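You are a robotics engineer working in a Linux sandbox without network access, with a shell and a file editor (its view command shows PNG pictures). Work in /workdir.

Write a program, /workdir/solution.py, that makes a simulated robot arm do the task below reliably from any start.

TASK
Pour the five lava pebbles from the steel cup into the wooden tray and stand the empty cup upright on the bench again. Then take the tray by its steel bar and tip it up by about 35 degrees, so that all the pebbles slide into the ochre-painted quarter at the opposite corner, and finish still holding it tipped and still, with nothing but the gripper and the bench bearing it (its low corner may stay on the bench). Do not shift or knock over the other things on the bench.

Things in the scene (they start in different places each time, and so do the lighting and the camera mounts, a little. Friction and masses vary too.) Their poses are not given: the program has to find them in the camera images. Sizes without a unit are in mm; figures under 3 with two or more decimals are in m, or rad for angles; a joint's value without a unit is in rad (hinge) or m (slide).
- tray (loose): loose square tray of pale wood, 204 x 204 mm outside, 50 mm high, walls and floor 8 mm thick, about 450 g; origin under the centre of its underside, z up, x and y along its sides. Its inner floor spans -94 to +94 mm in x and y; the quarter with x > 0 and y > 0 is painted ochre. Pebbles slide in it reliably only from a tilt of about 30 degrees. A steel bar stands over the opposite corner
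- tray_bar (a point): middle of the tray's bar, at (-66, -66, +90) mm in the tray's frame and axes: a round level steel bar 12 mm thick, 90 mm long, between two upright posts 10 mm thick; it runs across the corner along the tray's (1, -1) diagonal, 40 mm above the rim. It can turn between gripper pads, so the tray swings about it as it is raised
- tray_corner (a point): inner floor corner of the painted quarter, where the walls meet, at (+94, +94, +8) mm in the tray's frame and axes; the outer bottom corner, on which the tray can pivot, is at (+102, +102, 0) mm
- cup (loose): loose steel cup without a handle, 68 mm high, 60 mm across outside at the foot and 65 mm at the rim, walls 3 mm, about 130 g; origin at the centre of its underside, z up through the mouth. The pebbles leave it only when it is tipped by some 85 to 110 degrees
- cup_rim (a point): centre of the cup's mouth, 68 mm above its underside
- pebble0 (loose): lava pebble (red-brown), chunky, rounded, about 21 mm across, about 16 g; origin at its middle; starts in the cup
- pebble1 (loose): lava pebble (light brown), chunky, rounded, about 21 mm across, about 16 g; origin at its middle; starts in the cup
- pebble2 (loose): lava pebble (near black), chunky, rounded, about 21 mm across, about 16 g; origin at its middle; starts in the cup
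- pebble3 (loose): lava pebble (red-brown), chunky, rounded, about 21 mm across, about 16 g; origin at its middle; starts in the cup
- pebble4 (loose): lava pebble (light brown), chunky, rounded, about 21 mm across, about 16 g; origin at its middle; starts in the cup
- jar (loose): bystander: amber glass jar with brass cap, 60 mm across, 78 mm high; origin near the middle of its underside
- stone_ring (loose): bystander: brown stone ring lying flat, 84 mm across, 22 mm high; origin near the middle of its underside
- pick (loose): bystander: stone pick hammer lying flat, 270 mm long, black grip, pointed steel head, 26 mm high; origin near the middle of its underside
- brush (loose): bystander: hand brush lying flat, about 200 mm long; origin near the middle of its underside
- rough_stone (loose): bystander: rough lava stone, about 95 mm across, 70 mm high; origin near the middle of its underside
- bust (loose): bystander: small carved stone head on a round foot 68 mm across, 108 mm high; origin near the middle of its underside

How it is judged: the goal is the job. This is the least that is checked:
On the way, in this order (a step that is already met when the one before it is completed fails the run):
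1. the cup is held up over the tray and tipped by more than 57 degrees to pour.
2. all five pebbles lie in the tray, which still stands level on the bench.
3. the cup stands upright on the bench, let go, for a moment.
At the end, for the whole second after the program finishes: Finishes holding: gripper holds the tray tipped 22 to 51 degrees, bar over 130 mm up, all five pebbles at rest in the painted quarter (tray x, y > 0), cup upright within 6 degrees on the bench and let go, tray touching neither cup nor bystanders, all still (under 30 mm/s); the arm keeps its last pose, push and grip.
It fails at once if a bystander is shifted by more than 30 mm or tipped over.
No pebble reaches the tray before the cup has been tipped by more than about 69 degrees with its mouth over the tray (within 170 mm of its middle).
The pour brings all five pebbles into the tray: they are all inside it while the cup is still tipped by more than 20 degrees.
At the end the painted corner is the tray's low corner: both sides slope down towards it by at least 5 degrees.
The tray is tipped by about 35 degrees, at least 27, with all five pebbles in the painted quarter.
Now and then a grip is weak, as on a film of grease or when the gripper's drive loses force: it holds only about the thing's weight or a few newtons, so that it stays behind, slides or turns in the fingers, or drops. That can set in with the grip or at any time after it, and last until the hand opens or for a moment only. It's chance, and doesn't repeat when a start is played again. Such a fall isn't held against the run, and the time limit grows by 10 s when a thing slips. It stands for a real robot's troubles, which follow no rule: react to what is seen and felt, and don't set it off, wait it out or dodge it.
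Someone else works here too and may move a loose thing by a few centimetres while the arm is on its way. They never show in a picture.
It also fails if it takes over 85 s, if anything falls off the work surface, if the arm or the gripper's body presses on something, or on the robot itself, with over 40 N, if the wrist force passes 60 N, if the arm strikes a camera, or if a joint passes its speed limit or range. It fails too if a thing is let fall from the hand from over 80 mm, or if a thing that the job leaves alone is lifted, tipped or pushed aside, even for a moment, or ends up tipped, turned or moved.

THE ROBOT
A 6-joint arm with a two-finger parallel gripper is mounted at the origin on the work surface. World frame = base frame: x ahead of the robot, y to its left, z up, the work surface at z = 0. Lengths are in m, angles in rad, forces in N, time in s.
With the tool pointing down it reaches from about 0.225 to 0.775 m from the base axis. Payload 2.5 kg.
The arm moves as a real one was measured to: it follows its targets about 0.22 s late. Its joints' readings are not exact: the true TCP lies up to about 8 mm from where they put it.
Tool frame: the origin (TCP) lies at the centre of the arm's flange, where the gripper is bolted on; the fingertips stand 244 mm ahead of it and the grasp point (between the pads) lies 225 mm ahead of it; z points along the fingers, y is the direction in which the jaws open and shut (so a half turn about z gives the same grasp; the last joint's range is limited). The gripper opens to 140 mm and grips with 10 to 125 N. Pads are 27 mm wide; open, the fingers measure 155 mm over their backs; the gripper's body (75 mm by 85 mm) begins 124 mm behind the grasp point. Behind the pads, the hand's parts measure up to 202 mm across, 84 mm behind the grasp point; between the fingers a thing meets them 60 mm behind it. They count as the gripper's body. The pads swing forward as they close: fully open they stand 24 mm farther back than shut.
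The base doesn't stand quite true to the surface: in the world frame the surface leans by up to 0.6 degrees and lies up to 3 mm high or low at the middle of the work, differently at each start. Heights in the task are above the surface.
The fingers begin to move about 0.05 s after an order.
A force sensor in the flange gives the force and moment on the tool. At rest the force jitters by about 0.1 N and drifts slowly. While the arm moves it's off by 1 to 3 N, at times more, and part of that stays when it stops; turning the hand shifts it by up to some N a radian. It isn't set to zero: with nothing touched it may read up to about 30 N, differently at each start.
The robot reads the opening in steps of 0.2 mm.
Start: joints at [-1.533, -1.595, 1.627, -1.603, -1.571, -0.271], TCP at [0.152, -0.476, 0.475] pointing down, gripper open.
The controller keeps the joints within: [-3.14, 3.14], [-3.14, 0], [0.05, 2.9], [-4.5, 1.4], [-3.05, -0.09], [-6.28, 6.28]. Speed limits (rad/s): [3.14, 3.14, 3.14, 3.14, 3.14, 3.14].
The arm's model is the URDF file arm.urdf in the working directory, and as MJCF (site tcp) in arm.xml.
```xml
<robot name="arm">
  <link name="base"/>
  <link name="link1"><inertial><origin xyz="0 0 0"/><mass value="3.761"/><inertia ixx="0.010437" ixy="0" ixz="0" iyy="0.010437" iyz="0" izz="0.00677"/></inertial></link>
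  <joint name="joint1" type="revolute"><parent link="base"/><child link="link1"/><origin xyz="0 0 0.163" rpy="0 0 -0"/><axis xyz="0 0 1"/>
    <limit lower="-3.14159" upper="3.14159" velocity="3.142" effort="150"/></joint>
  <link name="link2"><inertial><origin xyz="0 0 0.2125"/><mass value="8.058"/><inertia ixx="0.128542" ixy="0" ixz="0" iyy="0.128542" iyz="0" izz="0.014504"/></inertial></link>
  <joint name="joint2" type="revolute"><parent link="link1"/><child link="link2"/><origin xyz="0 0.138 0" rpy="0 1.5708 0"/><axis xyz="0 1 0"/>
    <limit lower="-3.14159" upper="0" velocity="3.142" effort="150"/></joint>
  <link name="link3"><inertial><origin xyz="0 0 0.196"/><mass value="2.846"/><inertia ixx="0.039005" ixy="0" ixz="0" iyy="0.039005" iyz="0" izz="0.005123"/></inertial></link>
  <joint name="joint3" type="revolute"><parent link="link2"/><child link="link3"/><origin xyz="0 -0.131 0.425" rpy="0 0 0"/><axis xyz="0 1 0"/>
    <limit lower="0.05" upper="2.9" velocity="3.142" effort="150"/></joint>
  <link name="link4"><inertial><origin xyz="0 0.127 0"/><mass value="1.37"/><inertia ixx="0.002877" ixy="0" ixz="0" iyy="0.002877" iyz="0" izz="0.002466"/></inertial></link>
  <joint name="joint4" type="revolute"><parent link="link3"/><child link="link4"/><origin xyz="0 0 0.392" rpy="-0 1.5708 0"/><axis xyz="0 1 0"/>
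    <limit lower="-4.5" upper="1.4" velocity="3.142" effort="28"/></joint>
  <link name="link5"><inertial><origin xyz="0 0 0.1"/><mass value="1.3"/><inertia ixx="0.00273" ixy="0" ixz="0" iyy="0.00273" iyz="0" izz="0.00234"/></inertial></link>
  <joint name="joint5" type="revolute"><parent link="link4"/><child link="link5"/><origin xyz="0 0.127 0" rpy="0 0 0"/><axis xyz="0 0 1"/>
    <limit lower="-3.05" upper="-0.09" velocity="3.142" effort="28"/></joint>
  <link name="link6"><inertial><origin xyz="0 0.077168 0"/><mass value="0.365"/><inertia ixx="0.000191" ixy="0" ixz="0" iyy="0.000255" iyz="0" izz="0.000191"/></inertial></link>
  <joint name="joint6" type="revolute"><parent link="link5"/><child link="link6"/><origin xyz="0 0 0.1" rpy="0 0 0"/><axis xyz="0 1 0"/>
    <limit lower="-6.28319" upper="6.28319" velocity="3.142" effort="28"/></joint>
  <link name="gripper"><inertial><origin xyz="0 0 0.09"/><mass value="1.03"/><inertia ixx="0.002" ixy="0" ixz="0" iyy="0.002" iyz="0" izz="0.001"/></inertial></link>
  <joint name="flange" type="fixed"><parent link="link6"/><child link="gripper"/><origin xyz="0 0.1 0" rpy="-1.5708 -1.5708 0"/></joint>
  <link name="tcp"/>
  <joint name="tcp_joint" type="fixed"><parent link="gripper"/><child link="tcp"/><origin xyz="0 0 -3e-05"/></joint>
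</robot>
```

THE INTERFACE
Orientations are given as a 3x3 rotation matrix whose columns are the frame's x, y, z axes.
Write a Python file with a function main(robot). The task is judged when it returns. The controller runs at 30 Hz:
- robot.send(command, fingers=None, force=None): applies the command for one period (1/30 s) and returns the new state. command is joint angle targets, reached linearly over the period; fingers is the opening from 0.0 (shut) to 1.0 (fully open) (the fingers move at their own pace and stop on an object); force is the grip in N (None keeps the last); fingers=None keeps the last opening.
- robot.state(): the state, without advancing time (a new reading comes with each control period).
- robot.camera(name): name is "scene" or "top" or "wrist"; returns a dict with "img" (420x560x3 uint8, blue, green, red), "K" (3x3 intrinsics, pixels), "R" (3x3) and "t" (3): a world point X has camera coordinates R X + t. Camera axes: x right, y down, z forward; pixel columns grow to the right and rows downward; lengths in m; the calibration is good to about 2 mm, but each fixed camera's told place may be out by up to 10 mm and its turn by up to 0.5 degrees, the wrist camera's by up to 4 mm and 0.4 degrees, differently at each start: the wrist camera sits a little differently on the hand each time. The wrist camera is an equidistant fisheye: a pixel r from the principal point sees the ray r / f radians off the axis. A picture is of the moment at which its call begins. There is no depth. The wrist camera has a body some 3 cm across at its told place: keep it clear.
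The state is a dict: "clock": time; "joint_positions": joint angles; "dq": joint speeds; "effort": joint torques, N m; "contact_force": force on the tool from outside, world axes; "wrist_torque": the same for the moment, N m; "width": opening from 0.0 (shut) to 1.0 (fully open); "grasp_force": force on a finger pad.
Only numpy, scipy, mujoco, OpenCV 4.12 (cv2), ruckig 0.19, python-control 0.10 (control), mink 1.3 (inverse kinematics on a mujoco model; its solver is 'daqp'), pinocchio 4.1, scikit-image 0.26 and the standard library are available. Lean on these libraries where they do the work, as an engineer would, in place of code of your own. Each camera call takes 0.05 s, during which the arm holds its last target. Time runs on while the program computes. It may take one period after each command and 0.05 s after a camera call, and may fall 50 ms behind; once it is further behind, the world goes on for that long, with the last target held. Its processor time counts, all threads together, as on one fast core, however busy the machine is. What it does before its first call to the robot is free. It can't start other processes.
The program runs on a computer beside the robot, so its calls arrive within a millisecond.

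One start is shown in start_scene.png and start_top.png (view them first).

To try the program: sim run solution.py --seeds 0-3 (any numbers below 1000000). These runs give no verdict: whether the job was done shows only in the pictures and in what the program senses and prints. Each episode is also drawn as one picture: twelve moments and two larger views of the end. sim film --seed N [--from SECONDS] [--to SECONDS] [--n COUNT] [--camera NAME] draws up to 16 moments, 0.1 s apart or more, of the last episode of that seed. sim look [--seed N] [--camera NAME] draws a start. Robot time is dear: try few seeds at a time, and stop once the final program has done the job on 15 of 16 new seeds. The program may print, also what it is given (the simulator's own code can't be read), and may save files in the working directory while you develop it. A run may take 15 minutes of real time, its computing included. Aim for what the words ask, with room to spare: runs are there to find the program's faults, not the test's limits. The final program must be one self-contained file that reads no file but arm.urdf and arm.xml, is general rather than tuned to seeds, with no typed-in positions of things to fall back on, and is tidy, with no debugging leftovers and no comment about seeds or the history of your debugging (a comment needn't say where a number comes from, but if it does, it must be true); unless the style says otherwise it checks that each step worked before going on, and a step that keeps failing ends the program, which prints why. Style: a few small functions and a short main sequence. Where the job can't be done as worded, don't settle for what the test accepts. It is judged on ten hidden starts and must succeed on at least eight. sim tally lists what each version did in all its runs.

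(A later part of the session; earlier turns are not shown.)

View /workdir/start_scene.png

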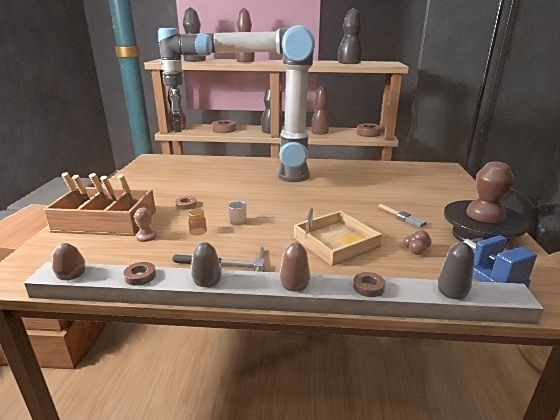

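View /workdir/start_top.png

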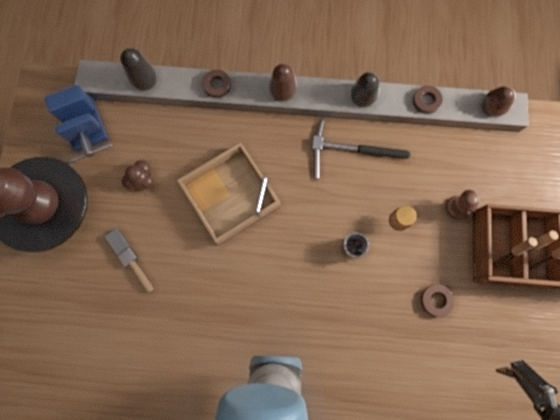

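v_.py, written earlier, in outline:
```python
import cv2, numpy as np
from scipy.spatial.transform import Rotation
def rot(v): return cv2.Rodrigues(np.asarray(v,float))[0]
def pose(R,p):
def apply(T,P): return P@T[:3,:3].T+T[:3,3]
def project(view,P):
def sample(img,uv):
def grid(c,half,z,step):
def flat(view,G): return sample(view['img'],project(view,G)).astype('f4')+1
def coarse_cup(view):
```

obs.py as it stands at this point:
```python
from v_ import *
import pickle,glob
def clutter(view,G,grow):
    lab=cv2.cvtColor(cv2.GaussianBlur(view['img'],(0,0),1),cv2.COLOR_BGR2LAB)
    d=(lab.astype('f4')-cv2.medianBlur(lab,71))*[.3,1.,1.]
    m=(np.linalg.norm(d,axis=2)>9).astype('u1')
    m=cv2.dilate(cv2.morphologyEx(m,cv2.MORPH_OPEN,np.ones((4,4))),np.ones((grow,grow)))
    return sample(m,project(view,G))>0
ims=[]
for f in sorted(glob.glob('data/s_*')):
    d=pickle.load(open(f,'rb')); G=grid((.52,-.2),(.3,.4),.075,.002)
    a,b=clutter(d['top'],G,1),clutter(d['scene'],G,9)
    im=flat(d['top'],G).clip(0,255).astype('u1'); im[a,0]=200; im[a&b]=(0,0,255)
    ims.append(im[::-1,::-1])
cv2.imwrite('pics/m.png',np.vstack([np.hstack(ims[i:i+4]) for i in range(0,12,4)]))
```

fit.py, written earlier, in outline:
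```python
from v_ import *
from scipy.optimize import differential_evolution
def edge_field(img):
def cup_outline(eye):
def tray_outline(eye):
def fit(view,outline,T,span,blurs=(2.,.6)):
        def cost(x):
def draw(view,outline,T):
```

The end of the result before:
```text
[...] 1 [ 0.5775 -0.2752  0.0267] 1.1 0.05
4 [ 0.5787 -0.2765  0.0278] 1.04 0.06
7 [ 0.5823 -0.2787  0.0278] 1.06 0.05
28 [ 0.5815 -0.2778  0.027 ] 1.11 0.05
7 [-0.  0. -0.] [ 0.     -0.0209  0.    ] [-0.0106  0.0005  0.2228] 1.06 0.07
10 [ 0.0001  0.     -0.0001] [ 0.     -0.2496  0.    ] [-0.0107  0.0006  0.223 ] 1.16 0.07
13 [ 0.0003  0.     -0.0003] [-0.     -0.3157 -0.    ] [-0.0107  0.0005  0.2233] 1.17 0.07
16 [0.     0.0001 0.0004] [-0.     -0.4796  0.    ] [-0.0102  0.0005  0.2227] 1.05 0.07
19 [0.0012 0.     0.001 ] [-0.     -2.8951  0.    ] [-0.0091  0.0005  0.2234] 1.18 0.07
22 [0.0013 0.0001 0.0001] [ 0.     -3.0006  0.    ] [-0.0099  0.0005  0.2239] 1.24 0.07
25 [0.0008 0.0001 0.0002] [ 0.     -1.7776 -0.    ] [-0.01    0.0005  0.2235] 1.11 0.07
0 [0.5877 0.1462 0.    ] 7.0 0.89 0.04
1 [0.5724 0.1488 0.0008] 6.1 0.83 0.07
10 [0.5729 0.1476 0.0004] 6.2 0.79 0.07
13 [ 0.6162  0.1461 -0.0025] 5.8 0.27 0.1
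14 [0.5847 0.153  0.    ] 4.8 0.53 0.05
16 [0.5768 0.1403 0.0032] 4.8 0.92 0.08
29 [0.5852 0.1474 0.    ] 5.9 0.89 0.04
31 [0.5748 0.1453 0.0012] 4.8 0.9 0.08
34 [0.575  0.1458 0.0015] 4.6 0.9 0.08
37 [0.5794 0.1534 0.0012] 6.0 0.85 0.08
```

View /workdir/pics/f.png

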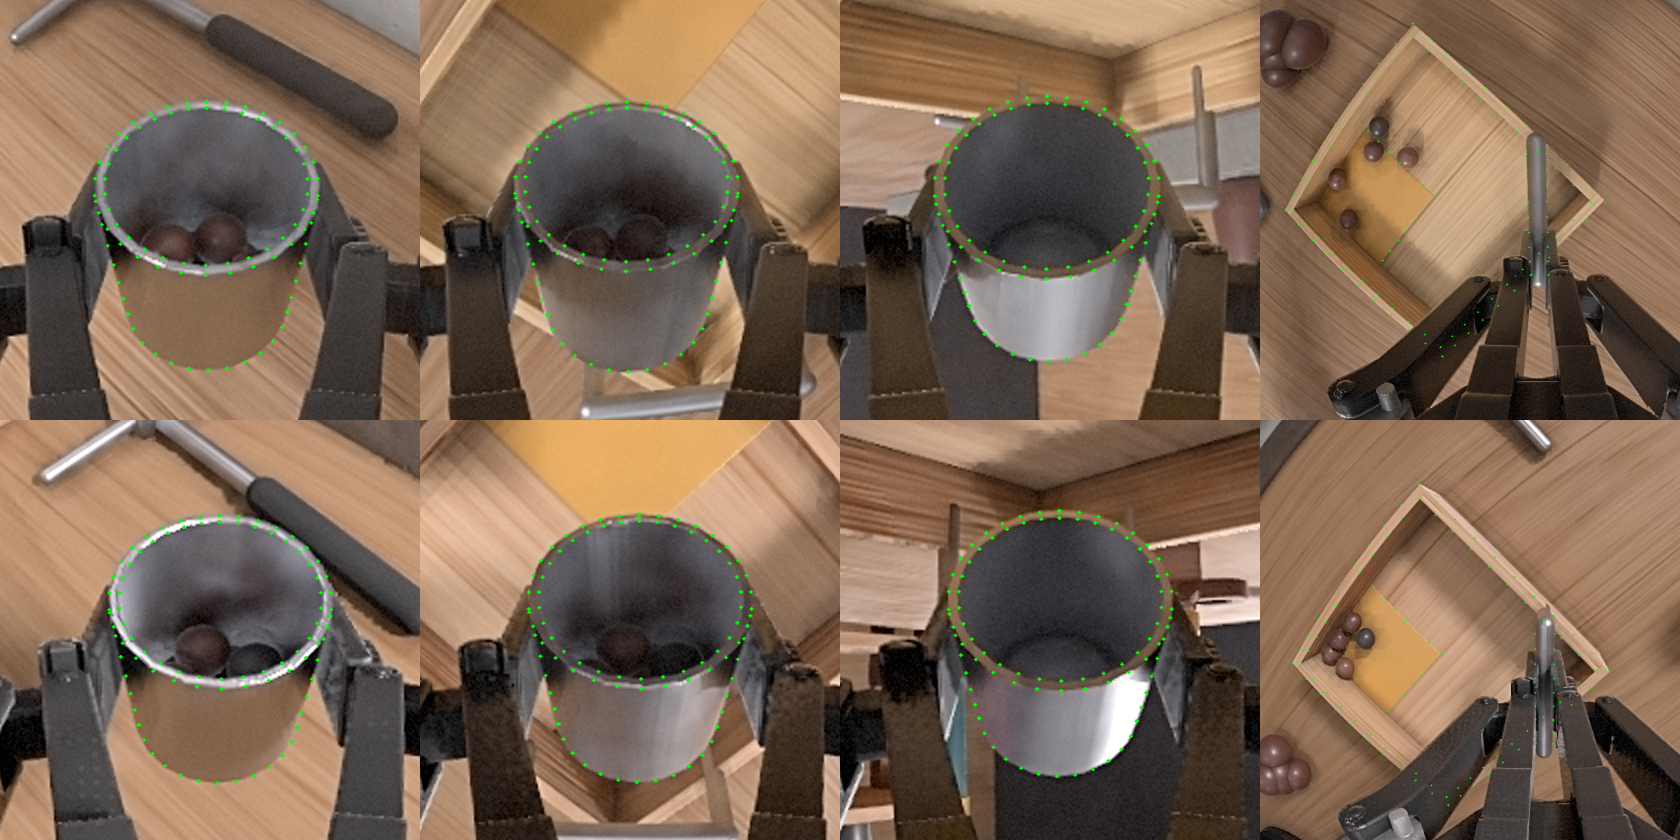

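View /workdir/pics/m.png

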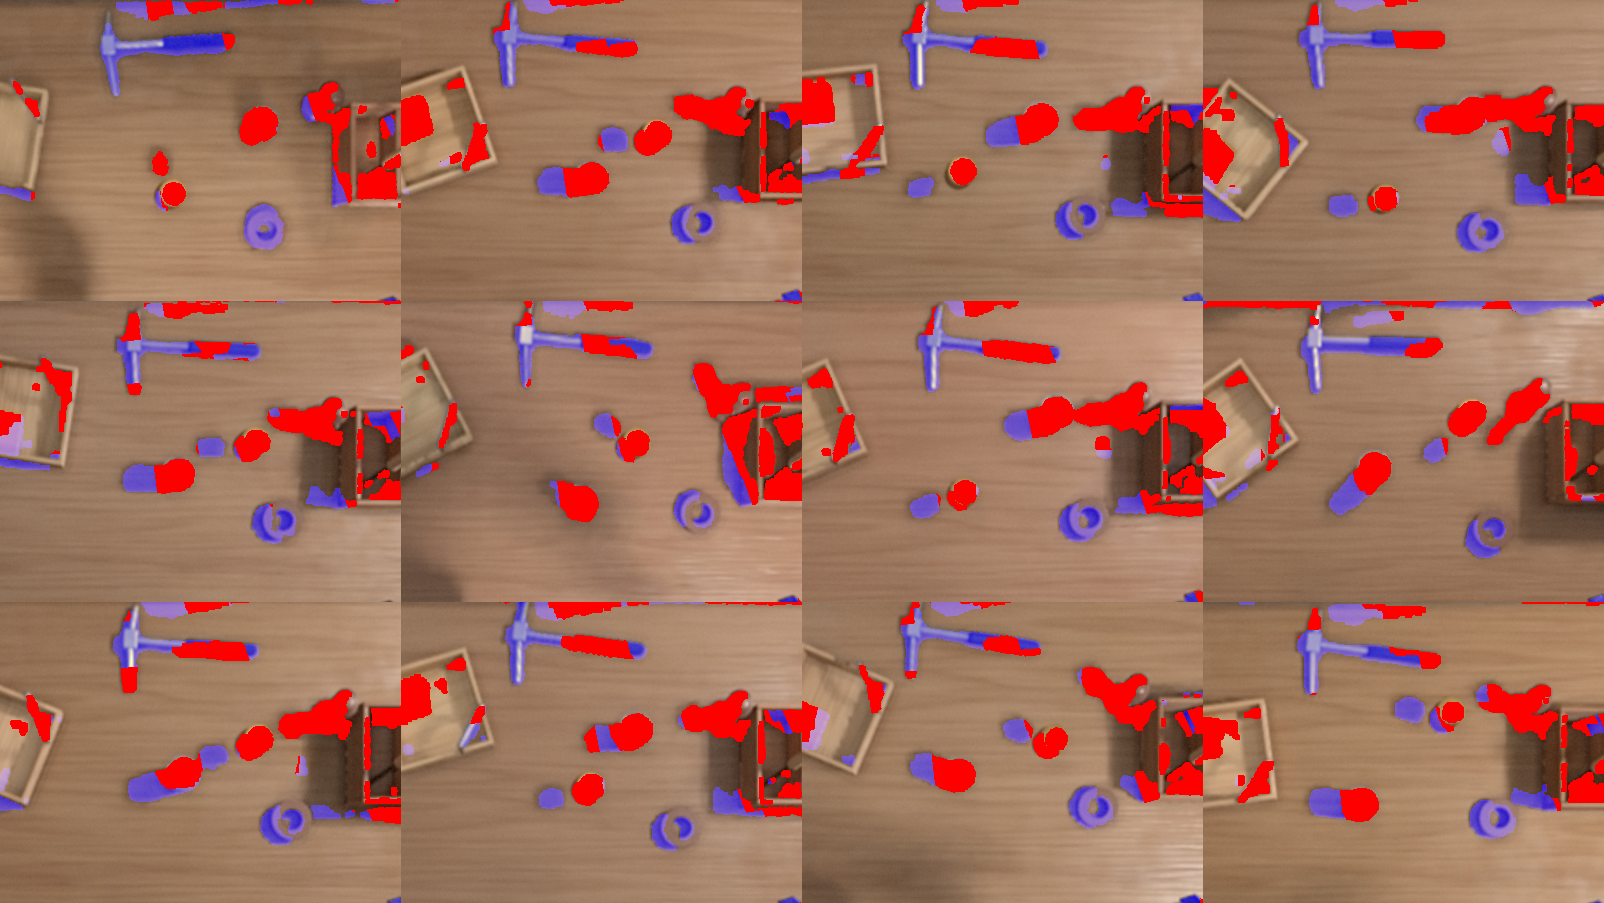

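```bash
cd /workdir; cat > obs.py <<'E'
from v_ import *
import pickle,glob
def clutter(view,G,grow):
    img=cv2.GaussianBlur(view['img'],(0,0),1)
    d=np.log(img+5.)-np.log(cv2.medianBlur(img,71)+5.)
    m=(np.hypot(2*(d[...,2]-d[...,1]),d[...,1]-d[...,0])>.17).astype('u1')
    m=cv2.dilate(cv2.morphologyEx(m,cv2.MORPH_OPEN,np.ones((4,4))),np.ones((grow,grow)))
    return sample(m,project(view,G))>0
ims=[]
for f in sorted(glob.glob('data/s_*')):
    d=pickle.load(open(f,'rb')); G=grid((.52,-.2),(.3,.4),.075,.002)
    a,b=clutter(d['top'],G,1),clutter(d['scene'],G,9)
    im=flat(d['top'],G).clip(0,255).astype('u1'); im[a,0]=200; im[a&b]=(0,0,255)
    ims.append(im[::-1,::-1])
cv2.imwrite('pics/m.png',np.vstack([np.hstack(ims[i:i+4]) for i in range(0,12,4)]))
out=[]
for f in sorted(glob.glob('data/r_*')):
    log,V=pickle.load(open(f,'rb'))
    for i in (31,40):
        im=V[i]['img'][100:340,20:260]; a=np.log(cv2.GaussianBlur(im,(0,0),1)+5.)
        g=lambda x: cv2.cvtColor((x.clip(0,1)*255).astype('u1'),8)
        out.append(np.vstack([im,g(1+(a[...,0]-a[...,1])*2),g((a[...,0]-a[...,1]>-.17)*1.)]))
cv2.imwrite('pics/f.png',cv2.resize(np.hstack(out),None,fx=1.6,fy=1.6))
E
python3 obs.py
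cat > wide.py <<'E'
from fit import *
import pickle,glob
rng=np.random.default_rng(0)
for f in sorted(glob.glob('data/r_*')):
    log,V=pickle.load(open(f,'rb')); C=pose(rot(UP*np.pi/4),coarse_cup(V[0])[0]-UP*.034); Tt=coarse_tray(V[0])[0]
    for i,o,T,sp in((1,cup_outline,C,[.06,.06,.015,0,0,0]),(16,tray_outline,Tt,[.06,.06,.015,0,0,.3]),(31,tray_outline,Tt,[.06,.06,.015,0,0,.3])):
        ref=fit(V[i],o,T,np.array(sp)*[.5,.5,1,1,1,.5])[0]; r=[]
        for k in range(15):
            x=rng.uniform(-.7,.7,6)*sp; F,s=fit(V[i],o,ref@pose(rot(x[3:]),x[:3]),sp,(5,2,.6)); r.append('%d/%.1f'%(np.linalg.norm((F-ref)[:3,3])*1e3,s))
        print(i,*r)
E
OMP_NUM_THREADS=1 python3 wide.py
```

View /workdir/pics/f.png

View /workdir/pics/m.png

```text
1 0/1.0 0/1.0 0/1.0 0/1.0 0/1.0 0/1.0 0/1.0 0/1.0 0/1.0 0/1.0 0/1.0 0/1.0 0/1.0 0/1.0 0/1.0
16 0/0.7 0/0.7 0/0.7 0/0.7 0/0.7 0/0.7 0/0.7 0/0.7 0/0.7 0/0.7 0/0.7 0/0.7 0/0.7 0/0.7 0/0.7
31 0/1.0 0/1.0 0/1.0 0/1.0 0/1.0 0/1.0 0/1.0 0/1.0 0/1.0 0/1.0 0/1.0 0/1.0 0/1.0 0/1.0 0/1.0
1 0/1.1 0/1.1 0/1.1 0/1.1 0/1.1 0/1.1 0/1.1 0/1.1 0/1.1 0/1.1 0/1.1 0/1.1 0/1.1 0/1.1 0/1.1
16 0/0.9 0/0.9 0/0.9 0/0.9 0/0.9 0/0.9 0/0.9 0/0.9 0/0.9 0/0.9 0/0.9 0/0.9 0/0.9 0/0.9 0/0.9
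31 0/0.9 0/0.9 0/0.9 0/0.9 0/0.9 0/0.9 0/0.9 0/0.9 0/0.9 0/0.9 0/0.9 0/0.9 0/0.9 0/0.9 0/0.9
```

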